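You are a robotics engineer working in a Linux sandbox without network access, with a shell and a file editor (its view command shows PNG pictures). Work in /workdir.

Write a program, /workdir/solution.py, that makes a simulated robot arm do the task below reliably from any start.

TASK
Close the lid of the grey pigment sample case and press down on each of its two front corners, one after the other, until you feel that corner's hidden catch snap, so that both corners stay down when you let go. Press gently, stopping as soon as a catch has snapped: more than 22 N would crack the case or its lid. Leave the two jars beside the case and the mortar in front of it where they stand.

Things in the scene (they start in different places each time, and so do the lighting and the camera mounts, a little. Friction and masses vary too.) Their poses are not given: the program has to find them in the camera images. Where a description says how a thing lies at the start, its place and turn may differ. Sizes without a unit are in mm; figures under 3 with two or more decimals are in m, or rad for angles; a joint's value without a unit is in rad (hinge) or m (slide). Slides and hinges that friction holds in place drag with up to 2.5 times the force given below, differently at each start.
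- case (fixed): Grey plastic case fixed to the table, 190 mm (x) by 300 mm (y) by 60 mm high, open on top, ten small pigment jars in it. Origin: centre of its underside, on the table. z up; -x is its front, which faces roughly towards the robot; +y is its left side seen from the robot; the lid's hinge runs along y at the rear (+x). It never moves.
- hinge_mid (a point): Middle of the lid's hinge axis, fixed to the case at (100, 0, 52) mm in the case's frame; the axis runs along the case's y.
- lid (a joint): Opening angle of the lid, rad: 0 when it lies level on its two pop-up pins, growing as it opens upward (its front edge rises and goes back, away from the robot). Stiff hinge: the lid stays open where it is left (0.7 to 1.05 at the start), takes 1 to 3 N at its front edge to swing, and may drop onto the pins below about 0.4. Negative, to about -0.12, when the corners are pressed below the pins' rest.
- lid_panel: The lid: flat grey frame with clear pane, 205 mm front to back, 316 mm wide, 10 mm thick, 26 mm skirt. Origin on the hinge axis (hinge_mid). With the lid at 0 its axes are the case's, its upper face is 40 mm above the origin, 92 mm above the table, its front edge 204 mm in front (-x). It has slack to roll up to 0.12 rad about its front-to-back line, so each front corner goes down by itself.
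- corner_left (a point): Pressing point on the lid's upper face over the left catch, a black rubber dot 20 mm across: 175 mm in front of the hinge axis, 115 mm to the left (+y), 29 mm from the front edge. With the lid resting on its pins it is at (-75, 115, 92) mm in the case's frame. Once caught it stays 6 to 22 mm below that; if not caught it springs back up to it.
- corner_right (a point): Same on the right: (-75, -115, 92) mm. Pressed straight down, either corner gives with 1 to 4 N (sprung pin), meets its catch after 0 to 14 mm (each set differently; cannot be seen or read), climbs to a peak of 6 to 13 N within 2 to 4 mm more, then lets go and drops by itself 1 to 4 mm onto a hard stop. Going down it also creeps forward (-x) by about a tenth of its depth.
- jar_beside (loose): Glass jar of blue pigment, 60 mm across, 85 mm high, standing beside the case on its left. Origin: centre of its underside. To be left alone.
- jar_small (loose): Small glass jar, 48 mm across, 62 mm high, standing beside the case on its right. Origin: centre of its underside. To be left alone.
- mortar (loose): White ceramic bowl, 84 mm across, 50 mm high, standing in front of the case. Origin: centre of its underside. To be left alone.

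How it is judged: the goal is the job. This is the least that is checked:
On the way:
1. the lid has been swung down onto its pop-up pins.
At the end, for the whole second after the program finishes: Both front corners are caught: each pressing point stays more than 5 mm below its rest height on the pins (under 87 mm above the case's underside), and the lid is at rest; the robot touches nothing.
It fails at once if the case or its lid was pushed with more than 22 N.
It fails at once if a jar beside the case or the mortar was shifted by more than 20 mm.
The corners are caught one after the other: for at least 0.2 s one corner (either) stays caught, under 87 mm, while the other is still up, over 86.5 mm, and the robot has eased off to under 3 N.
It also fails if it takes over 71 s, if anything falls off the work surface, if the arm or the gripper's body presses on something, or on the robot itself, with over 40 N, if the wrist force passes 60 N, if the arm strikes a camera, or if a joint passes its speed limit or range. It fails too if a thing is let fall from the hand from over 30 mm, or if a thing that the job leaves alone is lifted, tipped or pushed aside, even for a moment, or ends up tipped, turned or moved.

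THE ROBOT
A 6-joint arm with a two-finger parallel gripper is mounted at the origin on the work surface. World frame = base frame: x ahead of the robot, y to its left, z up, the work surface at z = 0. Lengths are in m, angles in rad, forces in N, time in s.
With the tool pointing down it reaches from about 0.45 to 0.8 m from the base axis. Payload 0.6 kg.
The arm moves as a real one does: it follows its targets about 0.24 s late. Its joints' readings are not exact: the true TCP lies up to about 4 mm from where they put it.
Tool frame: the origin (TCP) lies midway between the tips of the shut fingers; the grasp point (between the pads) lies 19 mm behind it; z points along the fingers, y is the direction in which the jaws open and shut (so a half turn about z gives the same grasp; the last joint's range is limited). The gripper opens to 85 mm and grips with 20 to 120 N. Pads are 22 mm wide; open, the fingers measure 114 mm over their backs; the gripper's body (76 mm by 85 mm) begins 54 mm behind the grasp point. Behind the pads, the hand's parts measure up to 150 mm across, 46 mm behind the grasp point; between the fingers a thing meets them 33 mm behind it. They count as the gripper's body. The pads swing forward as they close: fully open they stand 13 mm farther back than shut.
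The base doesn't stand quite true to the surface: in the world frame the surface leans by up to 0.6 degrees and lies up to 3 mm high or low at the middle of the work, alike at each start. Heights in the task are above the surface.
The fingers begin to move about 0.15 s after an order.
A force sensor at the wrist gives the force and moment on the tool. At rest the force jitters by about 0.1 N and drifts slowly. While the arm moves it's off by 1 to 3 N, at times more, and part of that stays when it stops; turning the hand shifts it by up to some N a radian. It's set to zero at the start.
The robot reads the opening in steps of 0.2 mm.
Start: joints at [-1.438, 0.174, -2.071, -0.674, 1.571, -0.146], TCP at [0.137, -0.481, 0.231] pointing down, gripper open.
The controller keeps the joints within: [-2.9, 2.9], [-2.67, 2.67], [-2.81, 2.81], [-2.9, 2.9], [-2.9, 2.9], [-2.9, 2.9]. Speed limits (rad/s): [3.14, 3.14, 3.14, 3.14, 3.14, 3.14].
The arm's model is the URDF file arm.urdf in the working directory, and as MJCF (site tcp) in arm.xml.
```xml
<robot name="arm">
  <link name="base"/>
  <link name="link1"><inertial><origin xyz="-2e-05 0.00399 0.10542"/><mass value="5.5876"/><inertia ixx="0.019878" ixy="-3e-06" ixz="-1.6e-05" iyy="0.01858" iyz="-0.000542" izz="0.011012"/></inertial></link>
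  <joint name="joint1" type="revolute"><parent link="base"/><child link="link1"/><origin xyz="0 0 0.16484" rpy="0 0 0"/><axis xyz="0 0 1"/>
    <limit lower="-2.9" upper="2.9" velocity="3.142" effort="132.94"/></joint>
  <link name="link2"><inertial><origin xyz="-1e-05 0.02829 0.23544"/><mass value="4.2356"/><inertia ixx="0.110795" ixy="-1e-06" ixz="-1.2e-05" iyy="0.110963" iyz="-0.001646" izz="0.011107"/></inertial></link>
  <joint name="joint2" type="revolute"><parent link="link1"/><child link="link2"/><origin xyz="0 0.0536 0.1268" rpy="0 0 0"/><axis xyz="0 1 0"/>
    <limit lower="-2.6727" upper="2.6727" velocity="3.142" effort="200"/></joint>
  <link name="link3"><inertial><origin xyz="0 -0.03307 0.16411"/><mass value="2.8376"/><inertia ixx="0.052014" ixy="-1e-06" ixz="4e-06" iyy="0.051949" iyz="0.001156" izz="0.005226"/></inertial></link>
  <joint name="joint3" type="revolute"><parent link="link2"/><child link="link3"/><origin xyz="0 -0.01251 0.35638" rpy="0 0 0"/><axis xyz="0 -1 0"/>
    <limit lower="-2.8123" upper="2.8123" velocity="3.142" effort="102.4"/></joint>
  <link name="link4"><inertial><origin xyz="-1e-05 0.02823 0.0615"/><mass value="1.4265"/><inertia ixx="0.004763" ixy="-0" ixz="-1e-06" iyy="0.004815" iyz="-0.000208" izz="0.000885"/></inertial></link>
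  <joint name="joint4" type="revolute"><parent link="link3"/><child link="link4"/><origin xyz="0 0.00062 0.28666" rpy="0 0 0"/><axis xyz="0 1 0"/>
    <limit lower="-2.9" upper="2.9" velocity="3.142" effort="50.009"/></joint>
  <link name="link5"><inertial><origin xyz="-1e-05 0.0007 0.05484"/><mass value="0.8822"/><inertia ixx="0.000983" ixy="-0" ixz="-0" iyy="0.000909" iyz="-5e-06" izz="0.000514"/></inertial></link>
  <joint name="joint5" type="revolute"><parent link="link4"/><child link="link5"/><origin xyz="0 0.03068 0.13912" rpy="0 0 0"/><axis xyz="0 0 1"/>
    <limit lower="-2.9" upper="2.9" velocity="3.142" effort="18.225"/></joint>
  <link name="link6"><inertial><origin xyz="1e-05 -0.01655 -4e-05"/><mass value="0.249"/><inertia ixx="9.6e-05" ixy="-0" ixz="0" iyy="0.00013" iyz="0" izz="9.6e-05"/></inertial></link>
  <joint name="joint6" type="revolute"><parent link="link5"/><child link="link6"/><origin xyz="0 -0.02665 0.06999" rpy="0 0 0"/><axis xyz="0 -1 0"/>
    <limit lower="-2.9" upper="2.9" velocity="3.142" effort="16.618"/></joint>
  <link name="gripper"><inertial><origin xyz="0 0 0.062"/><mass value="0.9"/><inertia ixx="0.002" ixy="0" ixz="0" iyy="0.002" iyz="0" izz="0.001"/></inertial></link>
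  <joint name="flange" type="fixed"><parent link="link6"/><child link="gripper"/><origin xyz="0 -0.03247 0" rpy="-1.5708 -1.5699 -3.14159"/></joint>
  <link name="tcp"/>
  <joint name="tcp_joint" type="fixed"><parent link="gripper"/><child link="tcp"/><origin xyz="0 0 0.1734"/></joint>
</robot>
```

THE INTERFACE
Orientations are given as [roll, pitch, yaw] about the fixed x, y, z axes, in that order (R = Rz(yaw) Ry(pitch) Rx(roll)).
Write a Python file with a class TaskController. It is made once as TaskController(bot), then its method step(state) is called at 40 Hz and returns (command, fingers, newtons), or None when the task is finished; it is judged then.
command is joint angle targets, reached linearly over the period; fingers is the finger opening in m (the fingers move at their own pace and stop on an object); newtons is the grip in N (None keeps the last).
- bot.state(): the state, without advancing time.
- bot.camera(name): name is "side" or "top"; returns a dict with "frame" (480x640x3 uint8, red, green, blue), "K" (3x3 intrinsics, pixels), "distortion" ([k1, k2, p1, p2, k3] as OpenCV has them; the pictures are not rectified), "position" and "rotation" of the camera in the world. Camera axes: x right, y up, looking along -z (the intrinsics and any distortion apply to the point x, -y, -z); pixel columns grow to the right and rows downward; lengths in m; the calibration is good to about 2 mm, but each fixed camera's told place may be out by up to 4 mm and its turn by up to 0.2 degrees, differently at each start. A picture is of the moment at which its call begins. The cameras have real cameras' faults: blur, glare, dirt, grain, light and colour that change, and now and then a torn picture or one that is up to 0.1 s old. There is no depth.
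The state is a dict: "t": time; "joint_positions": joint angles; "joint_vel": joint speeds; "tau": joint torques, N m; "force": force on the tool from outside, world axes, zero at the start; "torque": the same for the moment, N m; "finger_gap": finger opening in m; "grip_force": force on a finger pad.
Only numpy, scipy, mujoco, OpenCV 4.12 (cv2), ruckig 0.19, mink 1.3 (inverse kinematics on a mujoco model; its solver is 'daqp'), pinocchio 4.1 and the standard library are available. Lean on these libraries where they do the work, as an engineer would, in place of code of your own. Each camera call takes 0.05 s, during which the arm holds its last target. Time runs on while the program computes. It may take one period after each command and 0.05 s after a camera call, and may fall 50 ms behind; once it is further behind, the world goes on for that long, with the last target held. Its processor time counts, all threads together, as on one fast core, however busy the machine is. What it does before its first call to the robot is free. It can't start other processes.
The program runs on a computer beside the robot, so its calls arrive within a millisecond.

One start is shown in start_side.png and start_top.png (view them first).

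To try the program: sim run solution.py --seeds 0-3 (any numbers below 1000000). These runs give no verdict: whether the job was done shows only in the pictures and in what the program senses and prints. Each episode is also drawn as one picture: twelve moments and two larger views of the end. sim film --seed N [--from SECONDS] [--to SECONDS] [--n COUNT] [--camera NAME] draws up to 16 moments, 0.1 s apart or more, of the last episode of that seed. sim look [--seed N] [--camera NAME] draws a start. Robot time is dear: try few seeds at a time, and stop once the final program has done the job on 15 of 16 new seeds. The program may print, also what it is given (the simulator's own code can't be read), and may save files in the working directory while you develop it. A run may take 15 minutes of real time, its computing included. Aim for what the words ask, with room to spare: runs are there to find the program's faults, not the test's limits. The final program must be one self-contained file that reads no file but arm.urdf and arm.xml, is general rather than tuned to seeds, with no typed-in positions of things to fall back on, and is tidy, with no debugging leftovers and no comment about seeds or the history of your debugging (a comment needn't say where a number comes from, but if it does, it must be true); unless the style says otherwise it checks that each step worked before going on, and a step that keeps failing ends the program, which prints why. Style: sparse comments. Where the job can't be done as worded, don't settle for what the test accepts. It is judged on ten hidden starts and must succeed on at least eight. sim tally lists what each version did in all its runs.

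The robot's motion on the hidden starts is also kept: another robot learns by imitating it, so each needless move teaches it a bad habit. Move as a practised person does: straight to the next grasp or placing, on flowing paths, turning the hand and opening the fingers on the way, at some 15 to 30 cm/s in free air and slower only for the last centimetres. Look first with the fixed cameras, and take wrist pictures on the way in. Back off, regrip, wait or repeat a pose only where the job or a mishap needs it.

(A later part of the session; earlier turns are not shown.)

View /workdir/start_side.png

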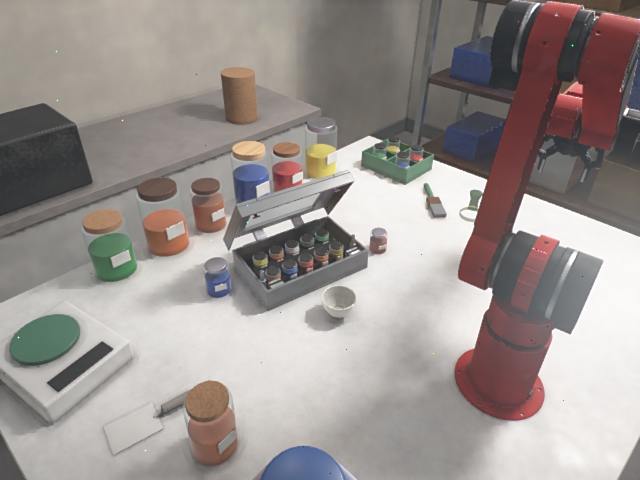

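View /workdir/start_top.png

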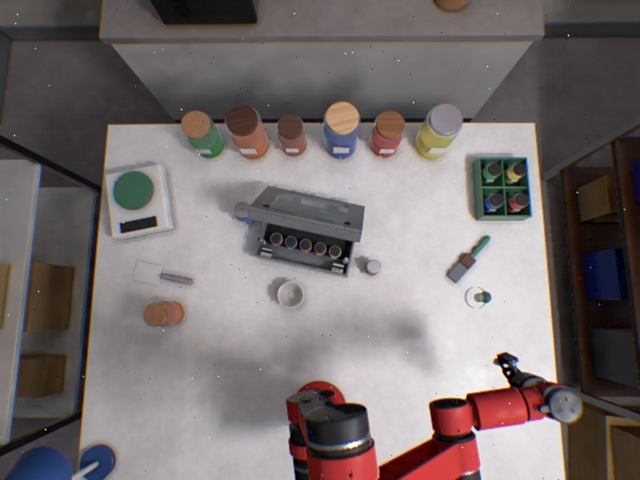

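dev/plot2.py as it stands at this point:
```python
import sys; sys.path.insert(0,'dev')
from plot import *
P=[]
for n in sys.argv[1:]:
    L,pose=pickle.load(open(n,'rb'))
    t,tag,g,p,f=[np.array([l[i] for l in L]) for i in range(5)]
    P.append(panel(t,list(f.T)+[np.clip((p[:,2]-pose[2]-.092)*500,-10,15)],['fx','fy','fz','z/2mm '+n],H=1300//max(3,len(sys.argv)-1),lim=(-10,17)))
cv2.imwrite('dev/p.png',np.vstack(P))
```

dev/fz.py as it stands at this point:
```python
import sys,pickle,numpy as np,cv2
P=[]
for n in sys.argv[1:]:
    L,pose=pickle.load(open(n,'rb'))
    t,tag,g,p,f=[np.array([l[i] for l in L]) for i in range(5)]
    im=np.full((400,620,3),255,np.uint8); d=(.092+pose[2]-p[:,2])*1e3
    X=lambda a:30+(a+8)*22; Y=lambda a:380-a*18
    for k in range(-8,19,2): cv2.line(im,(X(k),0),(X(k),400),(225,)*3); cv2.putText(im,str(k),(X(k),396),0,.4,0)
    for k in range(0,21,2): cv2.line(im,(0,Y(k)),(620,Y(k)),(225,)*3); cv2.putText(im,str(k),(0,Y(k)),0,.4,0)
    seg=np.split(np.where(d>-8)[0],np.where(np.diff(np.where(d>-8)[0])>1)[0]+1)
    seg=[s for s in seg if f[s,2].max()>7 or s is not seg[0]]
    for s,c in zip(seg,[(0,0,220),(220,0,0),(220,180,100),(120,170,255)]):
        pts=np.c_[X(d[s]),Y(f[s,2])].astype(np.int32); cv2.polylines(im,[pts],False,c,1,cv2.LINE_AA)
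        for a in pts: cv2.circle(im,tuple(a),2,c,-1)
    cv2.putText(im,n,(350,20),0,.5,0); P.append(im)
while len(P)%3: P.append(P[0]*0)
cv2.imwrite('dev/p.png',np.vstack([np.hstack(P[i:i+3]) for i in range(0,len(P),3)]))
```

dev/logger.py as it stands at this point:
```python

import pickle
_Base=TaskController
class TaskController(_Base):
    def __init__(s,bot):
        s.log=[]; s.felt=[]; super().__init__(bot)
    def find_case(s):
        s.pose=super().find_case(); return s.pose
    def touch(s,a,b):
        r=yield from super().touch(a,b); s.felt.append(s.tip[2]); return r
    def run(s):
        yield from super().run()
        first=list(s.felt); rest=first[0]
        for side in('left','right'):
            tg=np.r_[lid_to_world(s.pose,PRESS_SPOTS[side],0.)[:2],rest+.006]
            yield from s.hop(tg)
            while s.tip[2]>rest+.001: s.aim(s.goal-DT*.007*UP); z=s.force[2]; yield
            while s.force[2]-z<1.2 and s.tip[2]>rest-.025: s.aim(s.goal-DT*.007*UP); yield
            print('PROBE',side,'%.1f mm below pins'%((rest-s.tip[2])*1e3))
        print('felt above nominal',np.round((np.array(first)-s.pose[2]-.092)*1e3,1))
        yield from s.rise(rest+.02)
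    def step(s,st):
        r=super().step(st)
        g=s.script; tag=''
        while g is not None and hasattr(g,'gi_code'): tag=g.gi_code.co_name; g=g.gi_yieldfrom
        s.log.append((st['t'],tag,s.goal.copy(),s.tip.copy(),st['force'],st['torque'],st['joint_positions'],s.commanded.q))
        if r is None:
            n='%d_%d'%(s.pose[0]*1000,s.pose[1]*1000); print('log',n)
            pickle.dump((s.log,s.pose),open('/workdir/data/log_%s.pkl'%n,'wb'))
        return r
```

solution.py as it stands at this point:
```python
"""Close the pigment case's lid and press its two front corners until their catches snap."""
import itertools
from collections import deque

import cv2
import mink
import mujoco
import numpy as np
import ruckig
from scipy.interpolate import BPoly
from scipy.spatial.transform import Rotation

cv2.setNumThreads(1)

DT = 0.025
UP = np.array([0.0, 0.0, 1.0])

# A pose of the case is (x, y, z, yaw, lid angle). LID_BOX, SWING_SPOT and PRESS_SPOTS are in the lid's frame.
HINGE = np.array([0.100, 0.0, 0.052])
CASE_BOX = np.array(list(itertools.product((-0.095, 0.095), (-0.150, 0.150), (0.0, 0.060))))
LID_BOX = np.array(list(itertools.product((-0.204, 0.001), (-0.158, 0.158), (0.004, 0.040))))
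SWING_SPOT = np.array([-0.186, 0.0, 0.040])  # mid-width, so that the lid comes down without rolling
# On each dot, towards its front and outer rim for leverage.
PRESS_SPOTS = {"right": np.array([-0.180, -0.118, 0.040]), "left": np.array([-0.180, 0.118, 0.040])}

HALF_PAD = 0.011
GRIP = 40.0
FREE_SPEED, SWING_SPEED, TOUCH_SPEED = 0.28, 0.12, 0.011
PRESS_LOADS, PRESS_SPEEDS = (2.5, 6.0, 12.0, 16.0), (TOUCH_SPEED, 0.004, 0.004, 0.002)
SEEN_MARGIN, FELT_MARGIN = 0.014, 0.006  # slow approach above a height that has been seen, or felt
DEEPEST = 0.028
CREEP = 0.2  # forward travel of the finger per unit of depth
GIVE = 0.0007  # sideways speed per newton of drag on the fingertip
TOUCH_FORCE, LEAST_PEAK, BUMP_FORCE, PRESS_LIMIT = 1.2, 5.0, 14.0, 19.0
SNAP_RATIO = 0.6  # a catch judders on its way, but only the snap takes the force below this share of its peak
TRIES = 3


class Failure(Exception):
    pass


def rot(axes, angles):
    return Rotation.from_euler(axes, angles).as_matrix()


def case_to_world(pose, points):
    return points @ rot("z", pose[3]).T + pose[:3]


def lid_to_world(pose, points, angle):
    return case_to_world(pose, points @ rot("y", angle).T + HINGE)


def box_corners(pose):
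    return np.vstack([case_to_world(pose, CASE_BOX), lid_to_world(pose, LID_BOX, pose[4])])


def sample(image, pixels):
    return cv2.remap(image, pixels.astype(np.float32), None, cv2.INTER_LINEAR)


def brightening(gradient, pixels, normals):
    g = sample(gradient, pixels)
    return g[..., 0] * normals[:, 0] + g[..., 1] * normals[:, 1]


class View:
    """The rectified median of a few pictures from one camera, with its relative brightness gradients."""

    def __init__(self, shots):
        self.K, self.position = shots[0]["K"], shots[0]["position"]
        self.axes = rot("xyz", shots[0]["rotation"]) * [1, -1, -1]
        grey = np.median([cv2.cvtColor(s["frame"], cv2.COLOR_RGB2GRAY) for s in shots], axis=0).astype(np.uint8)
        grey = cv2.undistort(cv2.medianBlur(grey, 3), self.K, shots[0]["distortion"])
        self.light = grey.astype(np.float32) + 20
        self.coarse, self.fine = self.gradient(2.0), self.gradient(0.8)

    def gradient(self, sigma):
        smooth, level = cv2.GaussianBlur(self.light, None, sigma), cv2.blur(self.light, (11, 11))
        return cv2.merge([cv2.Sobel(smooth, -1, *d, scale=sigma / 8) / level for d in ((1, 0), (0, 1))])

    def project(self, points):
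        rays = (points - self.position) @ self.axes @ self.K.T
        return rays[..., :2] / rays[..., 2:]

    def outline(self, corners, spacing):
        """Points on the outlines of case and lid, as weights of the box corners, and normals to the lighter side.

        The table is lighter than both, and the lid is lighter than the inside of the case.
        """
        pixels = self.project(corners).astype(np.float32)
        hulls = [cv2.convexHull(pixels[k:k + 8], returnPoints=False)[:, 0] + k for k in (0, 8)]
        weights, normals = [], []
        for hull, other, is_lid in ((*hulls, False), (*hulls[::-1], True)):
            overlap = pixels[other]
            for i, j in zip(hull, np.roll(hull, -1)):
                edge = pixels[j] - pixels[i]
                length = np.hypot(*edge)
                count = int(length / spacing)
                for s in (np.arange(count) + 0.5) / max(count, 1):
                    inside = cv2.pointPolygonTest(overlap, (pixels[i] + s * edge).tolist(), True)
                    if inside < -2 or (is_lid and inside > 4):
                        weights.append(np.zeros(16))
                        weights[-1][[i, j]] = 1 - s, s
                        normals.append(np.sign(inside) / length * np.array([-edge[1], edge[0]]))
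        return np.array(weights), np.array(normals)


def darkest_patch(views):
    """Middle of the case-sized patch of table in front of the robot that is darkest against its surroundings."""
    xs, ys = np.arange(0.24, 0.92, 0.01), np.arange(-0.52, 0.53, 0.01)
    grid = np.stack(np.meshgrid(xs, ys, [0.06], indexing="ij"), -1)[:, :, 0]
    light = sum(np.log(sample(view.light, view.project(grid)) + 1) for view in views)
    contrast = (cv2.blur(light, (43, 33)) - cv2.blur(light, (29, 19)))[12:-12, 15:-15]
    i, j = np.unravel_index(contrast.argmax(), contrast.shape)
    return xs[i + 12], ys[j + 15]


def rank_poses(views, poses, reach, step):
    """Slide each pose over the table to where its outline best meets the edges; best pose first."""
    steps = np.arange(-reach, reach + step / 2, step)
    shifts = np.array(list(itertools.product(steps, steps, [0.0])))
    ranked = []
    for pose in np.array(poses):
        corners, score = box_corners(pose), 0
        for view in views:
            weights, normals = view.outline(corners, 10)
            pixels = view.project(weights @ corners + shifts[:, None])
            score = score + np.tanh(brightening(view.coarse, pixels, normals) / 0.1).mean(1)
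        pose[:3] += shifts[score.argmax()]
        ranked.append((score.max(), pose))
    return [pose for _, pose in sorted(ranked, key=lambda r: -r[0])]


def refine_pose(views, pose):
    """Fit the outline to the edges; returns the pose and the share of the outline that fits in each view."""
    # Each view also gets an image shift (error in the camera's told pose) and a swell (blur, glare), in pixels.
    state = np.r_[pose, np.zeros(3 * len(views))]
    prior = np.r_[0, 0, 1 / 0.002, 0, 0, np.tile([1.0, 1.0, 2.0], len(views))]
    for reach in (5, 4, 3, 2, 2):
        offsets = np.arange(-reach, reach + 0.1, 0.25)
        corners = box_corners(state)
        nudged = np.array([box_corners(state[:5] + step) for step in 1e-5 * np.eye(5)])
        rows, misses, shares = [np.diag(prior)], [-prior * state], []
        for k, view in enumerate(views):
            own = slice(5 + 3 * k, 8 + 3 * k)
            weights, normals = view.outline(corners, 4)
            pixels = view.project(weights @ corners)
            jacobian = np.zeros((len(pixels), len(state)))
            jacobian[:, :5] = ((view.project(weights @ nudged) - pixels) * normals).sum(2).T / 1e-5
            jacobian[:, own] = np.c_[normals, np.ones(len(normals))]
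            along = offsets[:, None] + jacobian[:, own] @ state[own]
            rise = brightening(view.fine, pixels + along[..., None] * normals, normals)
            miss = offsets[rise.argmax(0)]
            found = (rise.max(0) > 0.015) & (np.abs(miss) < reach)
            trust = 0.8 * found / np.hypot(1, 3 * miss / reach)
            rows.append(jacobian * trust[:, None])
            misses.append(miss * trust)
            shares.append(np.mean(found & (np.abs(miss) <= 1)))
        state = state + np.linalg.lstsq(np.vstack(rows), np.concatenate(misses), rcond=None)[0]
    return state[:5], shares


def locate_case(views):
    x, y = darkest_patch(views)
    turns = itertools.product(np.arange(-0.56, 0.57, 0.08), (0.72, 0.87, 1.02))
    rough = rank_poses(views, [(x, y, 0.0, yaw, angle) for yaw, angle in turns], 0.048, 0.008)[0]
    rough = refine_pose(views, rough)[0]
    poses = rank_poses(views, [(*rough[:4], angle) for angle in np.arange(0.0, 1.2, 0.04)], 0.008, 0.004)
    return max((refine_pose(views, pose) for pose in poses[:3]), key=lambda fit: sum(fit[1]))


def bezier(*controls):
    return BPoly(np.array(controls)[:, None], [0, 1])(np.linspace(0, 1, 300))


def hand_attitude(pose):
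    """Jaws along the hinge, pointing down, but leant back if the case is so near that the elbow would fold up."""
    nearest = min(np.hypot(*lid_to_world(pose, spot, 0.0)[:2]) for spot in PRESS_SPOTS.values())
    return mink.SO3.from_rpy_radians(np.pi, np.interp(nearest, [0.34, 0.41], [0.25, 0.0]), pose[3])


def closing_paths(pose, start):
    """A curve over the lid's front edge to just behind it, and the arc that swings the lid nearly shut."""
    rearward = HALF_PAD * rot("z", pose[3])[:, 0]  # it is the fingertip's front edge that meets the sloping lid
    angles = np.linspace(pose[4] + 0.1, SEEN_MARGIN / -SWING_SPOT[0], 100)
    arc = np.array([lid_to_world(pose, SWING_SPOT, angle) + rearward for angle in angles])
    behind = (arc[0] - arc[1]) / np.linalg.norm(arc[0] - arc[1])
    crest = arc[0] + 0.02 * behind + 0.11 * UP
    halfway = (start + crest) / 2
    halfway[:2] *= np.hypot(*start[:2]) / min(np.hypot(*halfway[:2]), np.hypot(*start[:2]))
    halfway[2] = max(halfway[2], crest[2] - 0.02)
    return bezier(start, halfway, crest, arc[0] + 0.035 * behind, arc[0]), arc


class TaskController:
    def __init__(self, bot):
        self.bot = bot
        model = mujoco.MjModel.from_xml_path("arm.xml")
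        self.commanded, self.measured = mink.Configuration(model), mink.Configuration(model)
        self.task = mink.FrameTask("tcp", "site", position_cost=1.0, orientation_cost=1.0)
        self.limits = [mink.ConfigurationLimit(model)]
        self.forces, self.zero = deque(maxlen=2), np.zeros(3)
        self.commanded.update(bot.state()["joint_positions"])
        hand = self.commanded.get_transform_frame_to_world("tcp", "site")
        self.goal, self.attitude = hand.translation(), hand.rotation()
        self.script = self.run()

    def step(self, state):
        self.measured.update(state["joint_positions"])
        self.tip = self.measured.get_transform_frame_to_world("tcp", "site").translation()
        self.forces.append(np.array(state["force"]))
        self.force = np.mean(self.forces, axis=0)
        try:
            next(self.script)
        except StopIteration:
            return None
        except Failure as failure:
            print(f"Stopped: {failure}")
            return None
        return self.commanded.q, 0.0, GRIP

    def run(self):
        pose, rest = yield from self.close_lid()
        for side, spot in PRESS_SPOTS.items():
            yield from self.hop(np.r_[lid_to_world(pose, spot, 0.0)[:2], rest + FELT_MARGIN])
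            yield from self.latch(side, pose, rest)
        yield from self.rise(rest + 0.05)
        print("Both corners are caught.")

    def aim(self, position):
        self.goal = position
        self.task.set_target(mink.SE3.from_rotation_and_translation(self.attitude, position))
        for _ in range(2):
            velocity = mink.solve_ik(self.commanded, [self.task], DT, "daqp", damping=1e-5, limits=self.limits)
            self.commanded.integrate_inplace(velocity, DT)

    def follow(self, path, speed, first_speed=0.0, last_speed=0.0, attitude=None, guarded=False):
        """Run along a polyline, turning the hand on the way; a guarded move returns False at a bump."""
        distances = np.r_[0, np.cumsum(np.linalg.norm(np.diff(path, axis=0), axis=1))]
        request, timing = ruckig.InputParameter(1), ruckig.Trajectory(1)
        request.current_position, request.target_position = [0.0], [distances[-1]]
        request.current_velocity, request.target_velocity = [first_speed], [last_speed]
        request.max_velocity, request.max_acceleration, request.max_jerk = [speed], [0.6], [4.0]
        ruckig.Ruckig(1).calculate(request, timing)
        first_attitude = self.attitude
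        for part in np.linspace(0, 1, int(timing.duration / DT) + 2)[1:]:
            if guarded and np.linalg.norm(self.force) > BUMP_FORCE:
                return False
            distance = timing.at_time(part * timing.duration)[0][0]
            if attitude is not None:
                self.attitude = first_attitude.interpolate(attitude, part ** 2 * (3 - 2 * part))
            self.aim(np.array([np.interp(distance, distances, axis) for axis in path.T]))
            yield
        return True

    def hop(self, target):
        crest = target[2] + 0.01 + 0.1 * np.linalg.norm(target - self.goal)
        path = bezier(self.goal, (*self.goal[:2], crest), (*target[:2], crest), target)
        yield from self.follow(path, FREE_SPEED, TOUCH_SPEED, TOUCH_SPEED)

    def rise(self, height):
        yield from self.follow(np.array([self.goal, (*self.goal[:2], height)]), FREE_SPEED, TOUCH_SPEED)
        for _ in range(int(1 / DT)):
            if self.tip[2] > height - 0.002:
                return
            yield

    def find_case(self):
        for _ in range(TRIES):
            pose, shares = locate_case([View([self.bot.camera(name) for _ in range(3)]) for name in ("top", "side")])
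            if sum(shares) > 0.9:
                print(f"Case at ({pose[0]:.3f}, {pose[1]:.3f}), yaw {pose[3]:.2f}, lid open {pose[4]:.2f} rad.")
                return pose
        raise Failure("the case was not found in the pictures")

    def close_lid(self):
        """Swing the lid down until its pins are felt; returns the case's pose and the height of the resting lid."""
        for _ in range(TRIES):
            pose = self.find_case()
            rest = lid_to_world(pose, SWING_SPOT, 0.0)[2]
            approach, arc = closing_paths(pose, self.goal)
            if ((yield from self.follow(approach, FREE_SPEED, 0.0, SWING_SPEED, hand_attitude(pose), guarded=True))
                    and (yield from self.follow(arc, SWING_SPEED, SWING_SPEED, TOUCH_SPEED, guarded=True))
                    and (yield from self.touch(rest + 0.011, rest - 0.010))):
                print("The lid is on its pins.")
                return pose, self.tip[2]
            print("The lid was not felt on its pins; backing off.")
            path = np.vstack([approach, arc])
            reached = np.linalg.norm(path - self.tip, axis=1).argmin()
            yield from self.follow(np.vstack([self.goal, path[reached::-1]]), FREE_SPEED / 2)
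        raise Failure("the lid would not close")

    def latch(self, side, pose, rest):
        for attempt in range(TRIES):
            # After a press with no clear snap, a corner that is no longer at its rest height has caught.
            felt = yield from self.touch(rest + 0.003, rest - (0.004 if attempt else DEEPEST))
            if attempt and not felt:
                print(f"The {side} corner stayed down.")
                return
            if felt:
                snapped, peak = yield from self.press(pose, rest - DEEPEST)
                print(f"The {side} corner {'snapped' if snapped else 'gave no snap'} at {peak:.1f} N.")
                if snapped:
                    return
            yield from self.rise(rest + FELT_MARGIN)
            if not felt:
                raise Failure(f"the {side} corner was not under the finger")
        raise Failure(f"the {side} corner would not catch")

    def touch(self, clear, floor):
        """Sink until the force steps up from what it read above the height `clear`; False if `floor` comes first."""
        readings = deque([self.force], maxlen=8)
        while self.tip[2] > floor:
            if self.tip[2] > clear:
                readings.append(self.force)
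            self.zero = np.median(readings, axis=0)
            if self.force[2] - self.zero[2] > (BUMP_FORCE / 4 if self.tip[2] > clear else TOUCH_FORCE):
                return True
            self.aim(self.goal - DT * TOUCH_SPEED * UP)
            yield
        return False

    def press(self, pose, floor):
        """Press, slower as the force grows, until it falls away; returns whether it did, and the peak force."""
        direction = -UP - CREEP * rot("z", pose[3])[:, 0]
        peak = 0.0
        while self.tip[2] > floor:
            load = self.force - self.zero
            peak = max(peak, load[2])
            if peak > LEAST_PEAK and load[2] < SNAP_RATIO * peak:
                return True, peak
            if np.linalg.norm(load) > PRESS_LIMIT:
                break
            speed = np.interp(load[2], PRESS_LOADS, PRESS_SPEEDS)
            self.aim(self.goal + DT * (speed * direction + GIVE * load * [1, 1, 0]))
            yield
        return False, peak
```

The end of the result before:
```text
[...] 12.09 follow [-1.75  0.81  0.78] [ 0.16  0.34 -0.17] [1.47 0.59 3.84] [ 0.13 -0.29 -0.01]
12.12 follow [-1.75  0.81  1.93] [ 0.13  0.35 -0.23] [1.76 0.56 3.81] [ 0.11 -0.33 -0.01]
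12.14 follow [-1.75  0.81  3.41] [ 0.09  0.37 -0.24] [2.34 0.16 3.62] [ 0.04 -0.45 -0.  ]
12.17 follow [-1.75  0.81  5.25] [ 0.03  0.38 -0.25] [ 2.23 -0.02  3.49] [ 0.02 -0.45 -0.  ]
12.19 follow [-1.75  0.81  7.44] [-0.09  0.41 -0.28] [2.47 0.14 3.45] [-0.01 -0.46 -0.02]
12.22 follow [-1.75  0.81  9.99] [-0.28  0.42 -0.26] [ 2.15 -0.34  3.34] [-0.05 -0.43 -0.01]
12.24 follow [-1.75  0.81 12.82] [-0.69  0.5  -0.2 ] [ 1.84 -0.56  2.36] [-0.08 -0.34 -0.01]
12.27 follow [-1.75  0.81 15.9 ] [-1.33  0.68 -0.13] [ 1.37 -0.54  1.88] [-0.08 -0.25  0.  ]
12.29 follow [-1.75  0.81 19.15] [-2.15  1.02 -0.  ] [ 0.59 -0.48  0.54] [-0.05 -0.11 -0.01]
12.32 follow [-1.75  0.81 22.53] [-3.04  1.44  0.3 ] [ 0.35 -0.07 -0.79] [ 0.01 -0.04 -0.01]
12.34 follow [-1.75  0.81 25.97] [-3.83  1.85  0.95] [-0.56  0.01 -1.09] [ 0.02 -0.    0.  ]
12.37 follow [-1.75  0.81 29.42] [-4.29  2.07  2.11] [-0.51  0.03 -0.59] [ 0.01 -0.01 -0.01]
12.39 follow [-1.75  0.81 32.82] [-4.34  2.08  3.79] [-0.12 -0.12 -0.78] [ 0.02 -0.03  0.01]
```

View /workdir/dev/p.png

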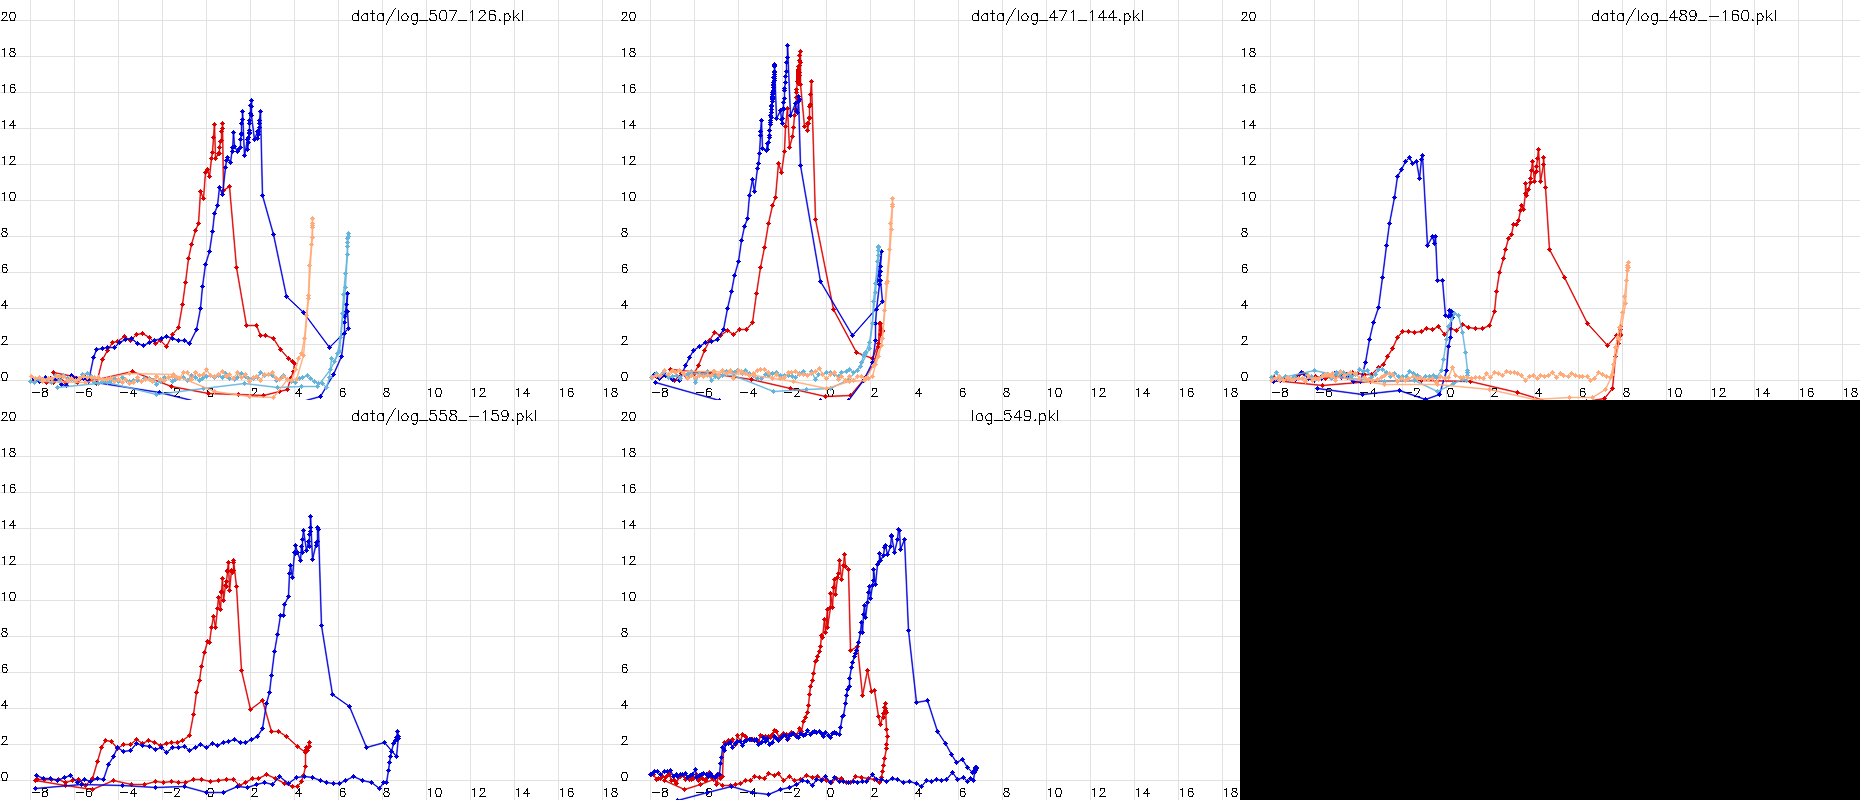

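```bash
cd /workdir; python - <<'E'
s=open('solution.py').read()
def rep(a,b):
    global s
    assert s.count(a)==1,a
    s=s.replace(a,b)
def cut(a,b,new):
    global s
    i=s.index(a); j=s.index(b,i) if b else len(s)
    s=s[:i]+new+s[j:]
cut('PRESS_LOADS, PRESS_SPEEDS','SEEN_MARGIN,','PRESS_SPEED = 0.007  # slower than this, a catch sticks and takes more force\n')
cut('GIVE =','TRIES =','''FLEX = 0.00025  # outward flex of the arm per newton of pressing
GIVE = 0.0003  # sideways speed per newton of drag on the fingertip
TOUCH_FORCE, LEAST_PEAK, STOP_RISE, BUMP_FORCE, PRESS_LIMIT = 1.2, 5.0, 4.0, 14.0, 20.5
STOP_TIME, RECOIL = 0.13, 0.002  # the force goes on rising for this long after the target is pulled back this far
SNAP_RATIO = 0.6  # a catch judders on its way, but only the snap takes the force below this share of its peak
SNAP_TRAVEL = 0.0028  # this far past its peak a catch pulls itself home
''')
rep("self.press(pose, rest - DEEPEST)","self.press(pose, rest - DEEPEST, PRESS_SPEED / (1 + attempt))")
cut('    def press(',None,'''    def press(self, pose, floor, speed):
        """Press until the catch has snapped home or the force nears its limit; returns which, and the peak force."""
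        direction = -UP - CREEP * rot("z", pose[3])[:, 0]
        inward = np.r_[-self.goal[:2], 0] / np.hypot(*self.goal[:2])
        target, recent = self.goal, deque(maxlen=5)
        peak, crest, trough, snapped = 0.0, self.tip[2], np.inf, False
        while self.tip[2] > floor:
            load = self.force - self.zero
            recent.append(np.linalg.norm(load))
            rate = max(recent[-1] - recent[0], 0.0) / (DT * (recent.maxlen - 1))
            peak = max(peak, load[2])
            if load[2] > 0.85 * peak:
                crest = self.tip[2]
            if peak > LEAST_PEAK and load[2] < SNAP_RATIO * peak:
                trough = min(trough, load[2])
            dropped_away, on_stop = trough < TOUCH_FORCE, load[2] > trough + STOP_RISE
            snapped = dropped_away or on_stop or (trough < peak and crest - self.tip[2] > SNAP_TRAVEL)
            if snapped or recent[-1] + STOP_TIME * rate > PRESS_LIMIT:
                break
            target = target + DT * (speed * direction + GIVE * load * [1, 1, 0])
            self.aim(target + FLEX * load[2] * inward)
            yield
        self.aim(self.goal + RECOIL * UP)
        return snapped, peak
''')
open('solution.py','w').write(s)
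E
cat solution.py dev/logger.py > dev/exp3.py; sim run dev/exp3.py --seeds 11-12;  python dev/plot2.py $(ls -t data/log_*|head -2); cp dev/p.png dev/p2.png; python dev/fz.py $(ls -t data/log_*|head -2)
```

View /workdir/dev/p.png

View /workdir/dev/p2.png

```text
seed 11: ran (22.52 s, 0.17 s of it while the program computed)
  peaks (forces smoothed over 0.04 s; joint_speed as a share of its limit): {'wrist_N': 14.35, 'joint_speed': 0.22}
  printed:
    Case at (0.489, -0.160), yaw 0.13, lid open 0.97 rad.
    The lid is on its pins.
    The right corner snapped at 14.4 N.
    The left corner snapped at 11.8 N.
    Both corners are caught.
    PROBE left 6.1 mm below pins
    PROBE right 11.6 mm below pins
    felt above nominal [3.8 2.4 3.2]
    log 489_-160
seed 12: ran (31.62 s, 0.12 s of it while the program computed)
  peaks (forces smoothed over 0.04 s; joint_speed as a share of its limit): {'wrist_N': 17.98, 'joint_speed': 0.2}
  printed:
    Case at (0.472, 0.144), yaw -0.19, lid open 0.99 rad.
    The lid is on its pins.
    The right corner gave no snap at 16.6 N.
    The right corner gave no snap at 16.9 N.
    The right corner snapped at 17.5 N.
    The left corner gave no snap at 18.5 N.
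    The left corner stayed down.
    Both corners are caught.
    PROBE left 8.4 mm below pins
    PROBE right 8.9 mm below pins
    felt above nominal [6.5 5.3 5.3 5.5 6.  2.4]
    log 471_144
seed 11 drawn, picture: /workdir/pics/film_23_11.png
seed 12 drawn, picture: /workdir/pics/film_23_12.png
2 run
```

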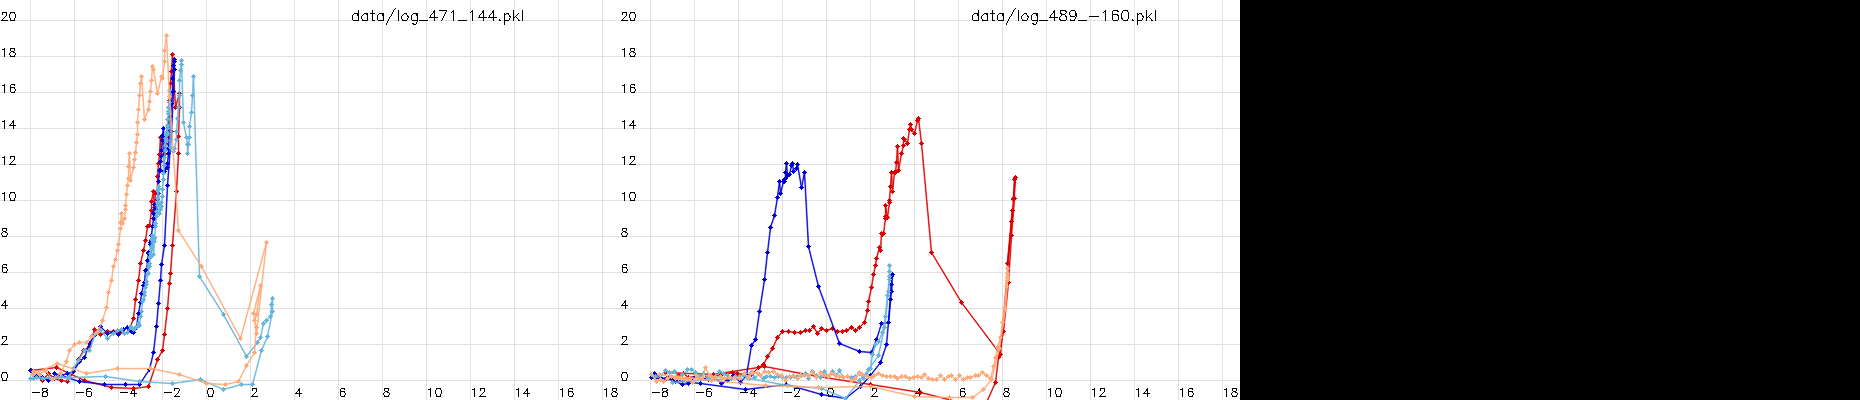

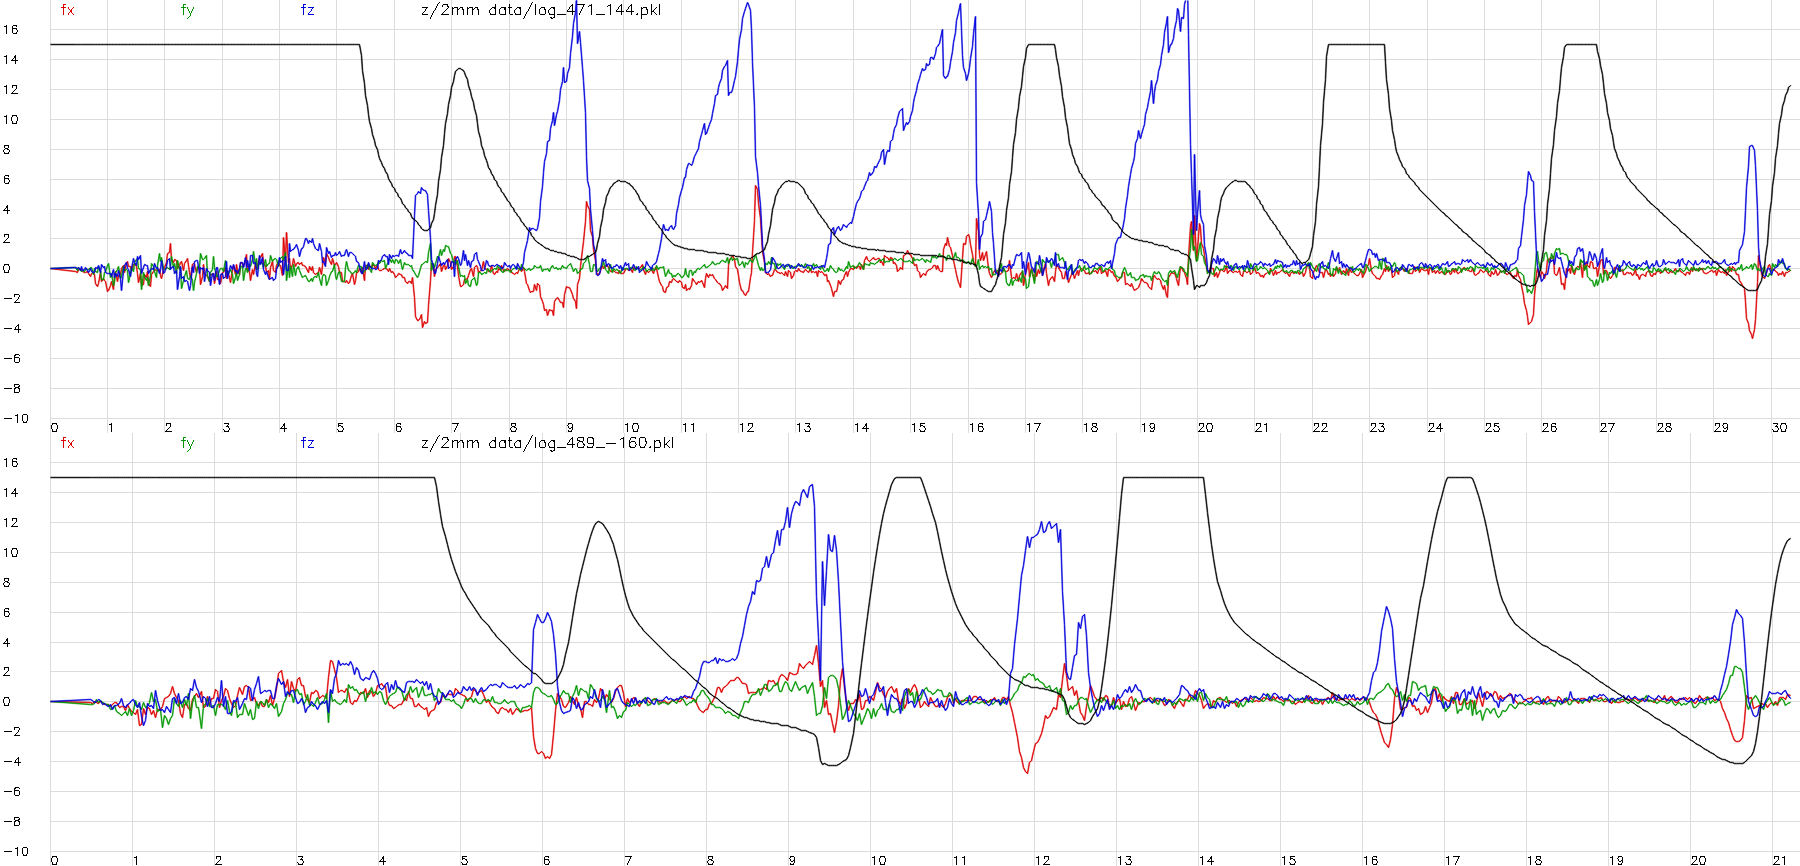

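```bash
cd /workdir; python - <<'E'
s=open('solution.py').read()
def rep(a,b):
    global s
    assert s.count(a)==1,a
    s=s.replace(a,b)
def cut(a,b,new):
    global s
    i=s.index(a); j=s.index(b,i) if b else len(s)
    s=s[:i]+new+s[j:]
cut('# On each dot','HALF_PAD =','''# A sinking corner slopes away, so the fingertip bears on its inner rear edge: these spots put that edge on the dots.
PRESS_SPOTS = {"right": np.array([-0.189, -0.126, 0.040]), "left": np.array([-0.189, 0.126, 0.040])}

''')
cut('PRESS_SPEED =','SEEN_MARGIN,','')
rep("FREE_SPEED, SWING_SPEED, TOUCH_SPEED = 0.28, 0.12, 0.011","FREE_SPEED, SWING_SPEED, TOUCH_SPEED, PRESS_SPEED = 0.28, 0.12, 0.011, 0.006")
cut('FLEX =','GIVE =','')
rep('GIVE = 0.0003','GIVE = 0.0005')
rep('14.0, 20.5','14.0, 21.0'); rep('RECOIL = 0.13','RECOIL = 0.08')
cut('        inward =','        peak, crest','        recent = deque(maxlen=5)\n')
cut('            target = target +','            yield','            self.aim(self.goal + DT * (speed * direction + GIVE * load * [1, 1, 0]))\n')
open('solution.py','w').write(s)
s=open('dev/logger.py').read()
open('dev/logger_np.py','w').write(s.replace("in('left','right')","in()").replace("        yield from s.rise(rest+.02)\n",""))
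E
cat solution.py dev/logger_np.py > dev/exp4.py; sim run dev/exp4.py --seeds 11-14;  python dev/plot2.py $(ls -t data/log_*|head -4); cp dev/p.png dev/p2.png; python dev/fz.py $(ls -t data/log_*|head -4)
```

View /workdir/dev/p.png

View /workdir/dev/p2.png

```text
seed 11: ran (14.9 s, 0.23 s of it while the program computed)
  peaks (forces smoothed over 0.04 s; joint_speed as a share of its limit): {'wrist_N': 12.74, 'joint_speed': 0.22}
  printed:
    Case at (0.489, -0.160), yaw 0.13, lid open 0.97 rad.
    The lid is on its pins.
    The right corner snapped at 11.8 N.
    The left corner snapped at 11.8 N.
    Both corners are caught.
    felt above nominal [4.1 2.9 4. ]
    log 489_-160
seed 12: ran (15.53 s, 0.31 s of it while the program computed)
  peaks (forces smoothed over 0.04 s; joint_speed as a share of its limit): {'wrist_N': 16.72, 'joint_speed': 0.2}
  printed:
    Case at (0.472, 0.144), yaw -0.19, lid open 0.99 rad.
    The lid is on its pins.
    The right corner snapped at 16.0 N.
    The left corner snapped at 16.1 N.
    Both corners are caught.
    felt above nominal [6.8 5.6 6.2]
    log 471_144
seed 13: ran (16.93 s, 0.36 s of it while the program computed)
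  peaks (forces smoothed over 0.04 s; joint_speed as a share of its limit): {'wrist_N': 17.26, 'joint_speed': 0.2}
  printed:
    Case at (0.518, 0.040), yaw -0.28, lid open 0.98 rad.
    The lid is on its pins.
    The right corner snapped at 16.4 N.
    The left corner snapped at 16.8 N.
    Both corners are caught.
    felt above nominal [5.7 4.5 4.5]
    log 517_39
seed 14: ran (18.04 s, 0.17 s of it while the program computed)
  peaks (forces smoothed over 0.04 s; joint_speed as a share of its limit): {'wrist_N': 14.27, 'joint_speed': 0.24}
  printed:
    Case at (0.516, -0.114), yaw 0.21, lid open 1.04 rad.
    The lid is on its pins.
    The right corner snapped at 10.9 N.
    The left corner snapped at 14.1 N.
    Both corners are caught.
    felt above nominal [4.1 3.2 2.1]
    log 515_-114
seed 11 drawn, picture: /workdir/pics/film_27_11.png
seed 12 drawn, picture: /workdir/pics/film_27_12.png
seed 13 drawn, picture: /workdir/pics/film_27_13.png
seed 14 drawn, picture: /workdir/pics/film_27_14.png
4 run
```

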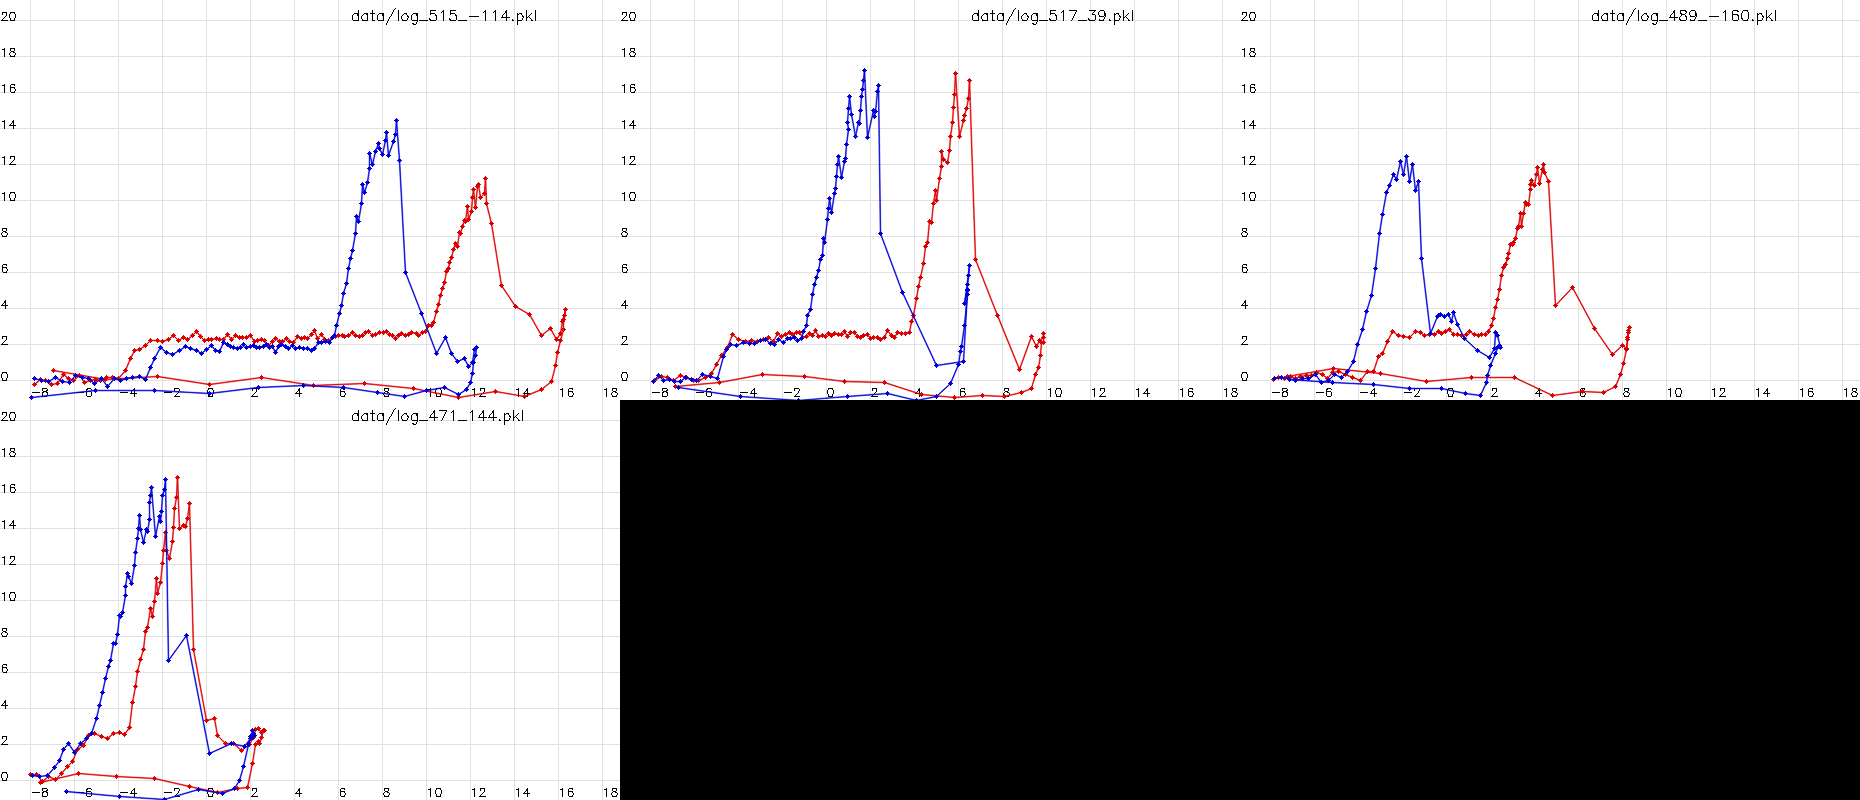

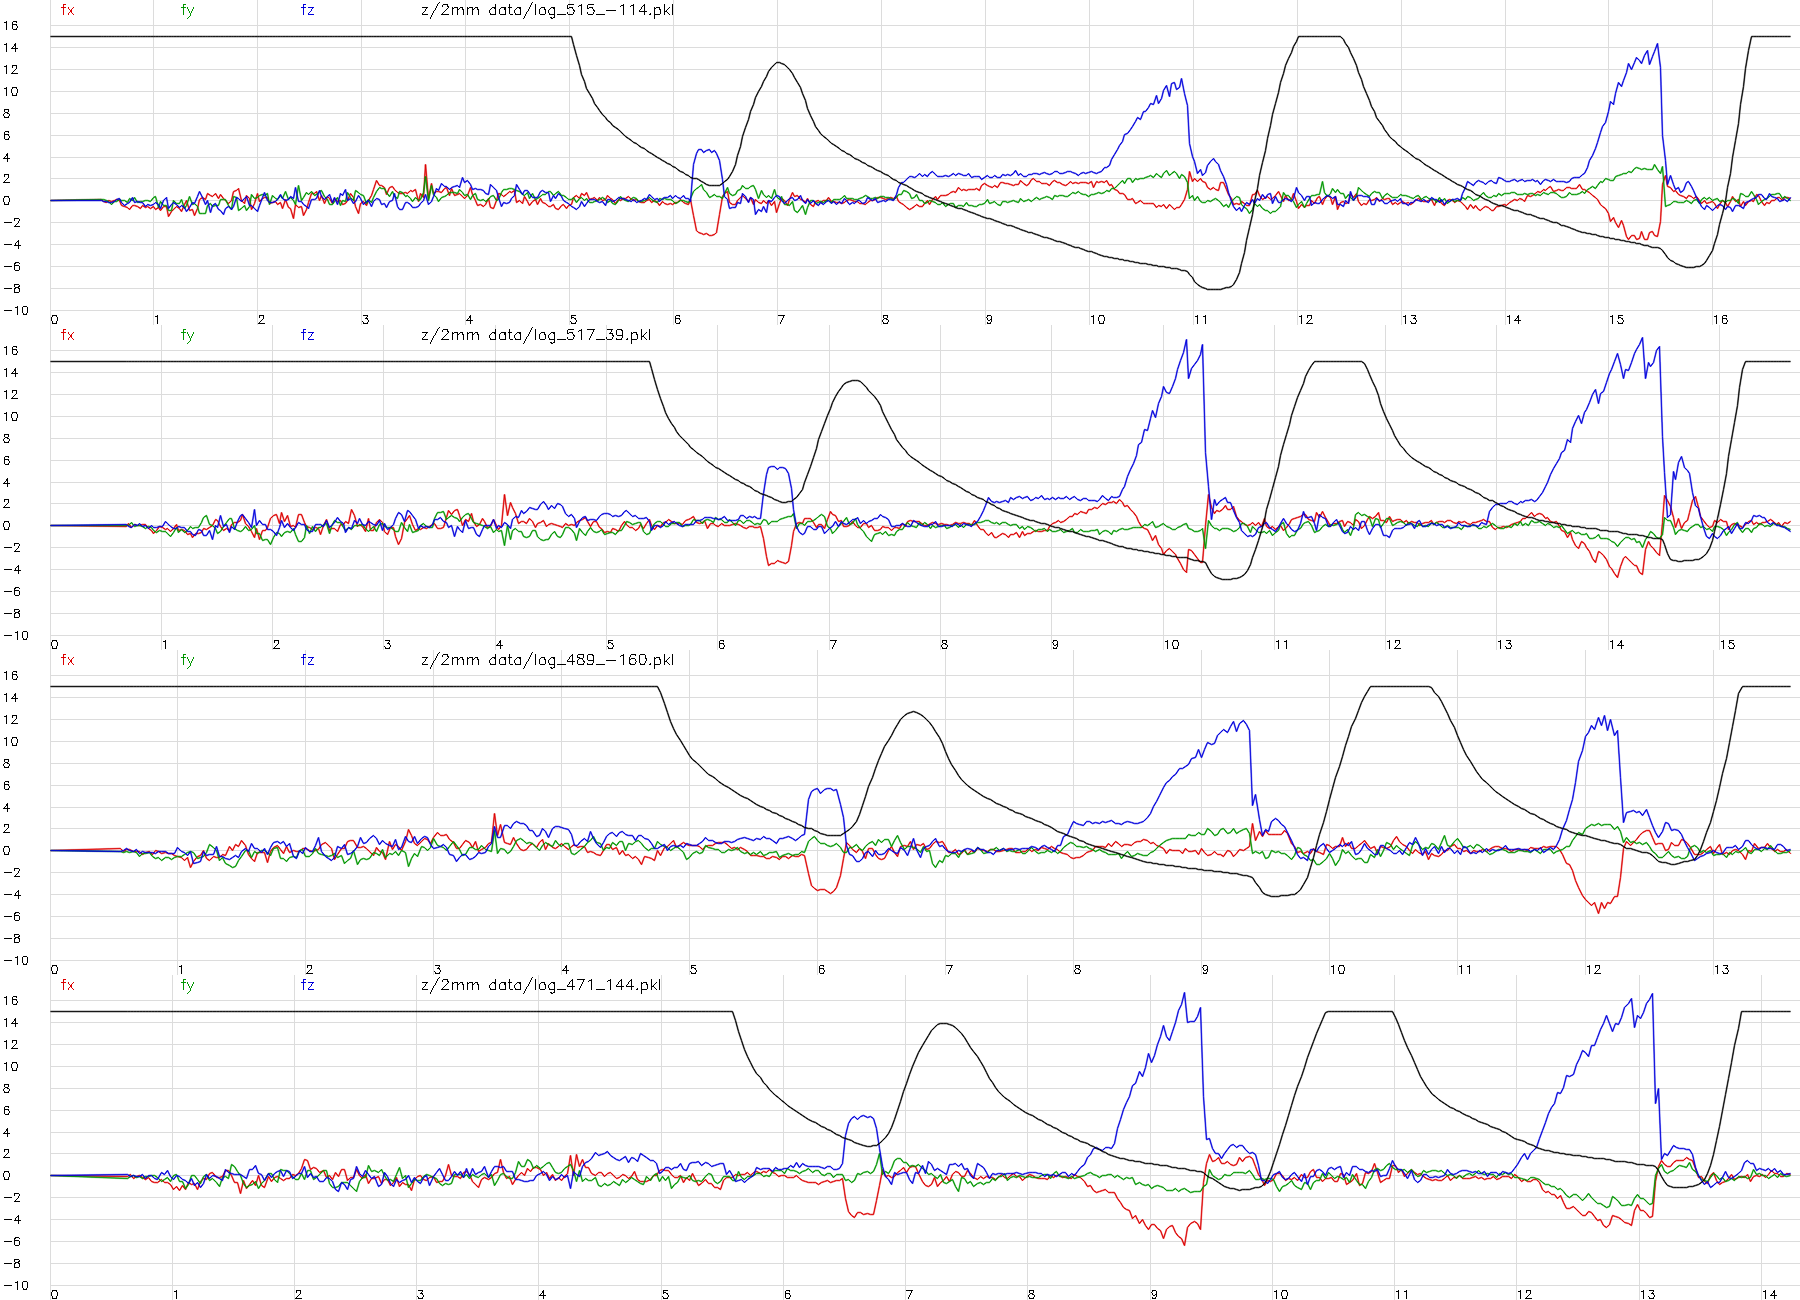

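```bash
cd /workdir; python - <<'E'
s=open('solution.py').read()
def rep(a,b):
    global s
    assert s.count(a)==1,a
    s=s.replace(a,b)
def cut(a,b,new):
    global s
    i=s.index(a); j=s.index(b,i) if b else len(s)
    s=s[:i]+new+s[j:]
cut('            dropped_away, on_stop','                break','''            snapped = trough < peak and crest - self.tip[2] > SNAP_TRAVEL
            if snapped or load[2] > trough + STOP_RISE or recent[-1] + STOP_TIME * rate > PRESS_LIMIT:
''')
rep('1.2, 5.0, 4.0,','1.2, 5.0, 6.0,'); rep('(0.004 if attempt','(0.0045 if attempt')
rep('"""Press until the catch has snapped home or the force nears its limit; returns which, and the peak force."""','"""Press until the catch snaps home, or something stops it; returns whether it snapped, and the peak force."""')
open('solution.py','w').write(s)
E
cat solution.py dev/logger_np.py | sed 's/0.011, 0.006/0.011, 0.010/' > dev/exp5.py; sim run dev/exp5.py --seeds 12-13;  python dev/fz.py $(ls -t data/log_*|head -2)
```

View /workdir/dev/p.png

```text
seed 12: ran (14.65 s, 0.07 s of it while the program computed)
  peaks (forces smoothed over 0.04 s; joint_speed as a share of its limit): {'wrist_N': 16.43, 'joint_speed': 0.2}
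  printed:
    Case at (0.472, 0.144), yaw -0.19, lid open 0.99 rad.
    The lid is on its pins.
    The right corner snapped at 15.6 N.
    The left corner snapped at 15.7 N.
    Both corners are caught.
    felt above nominal [6.8 5.6 6.2]
    log 471_144
seed 13: ran (15.43 s, 0.18 s of it while the program computed)
  peaks (forces smoothed over 0.04 s; joint_speed as a share of its limit): {'wrist_N': 16.9, 'joint_speed': 0.2}
  printed:
    Case at (0.518, 0.040), yaw -0.28, lid open 0.98 rad.
    The lid is on its pins.
    The right corner snapped at 16.6 N.
    The left corner snapped at 16.7 N.
    Both corners are caught.
    felt above nominal [5.7 4.5 4.1]
    log 517_39
seed 12 drawn, picture: /workdir/pics/film_29_12.png
seed 13 drawn, picture: /workdir/pics/film_29_13.png
2 run
```

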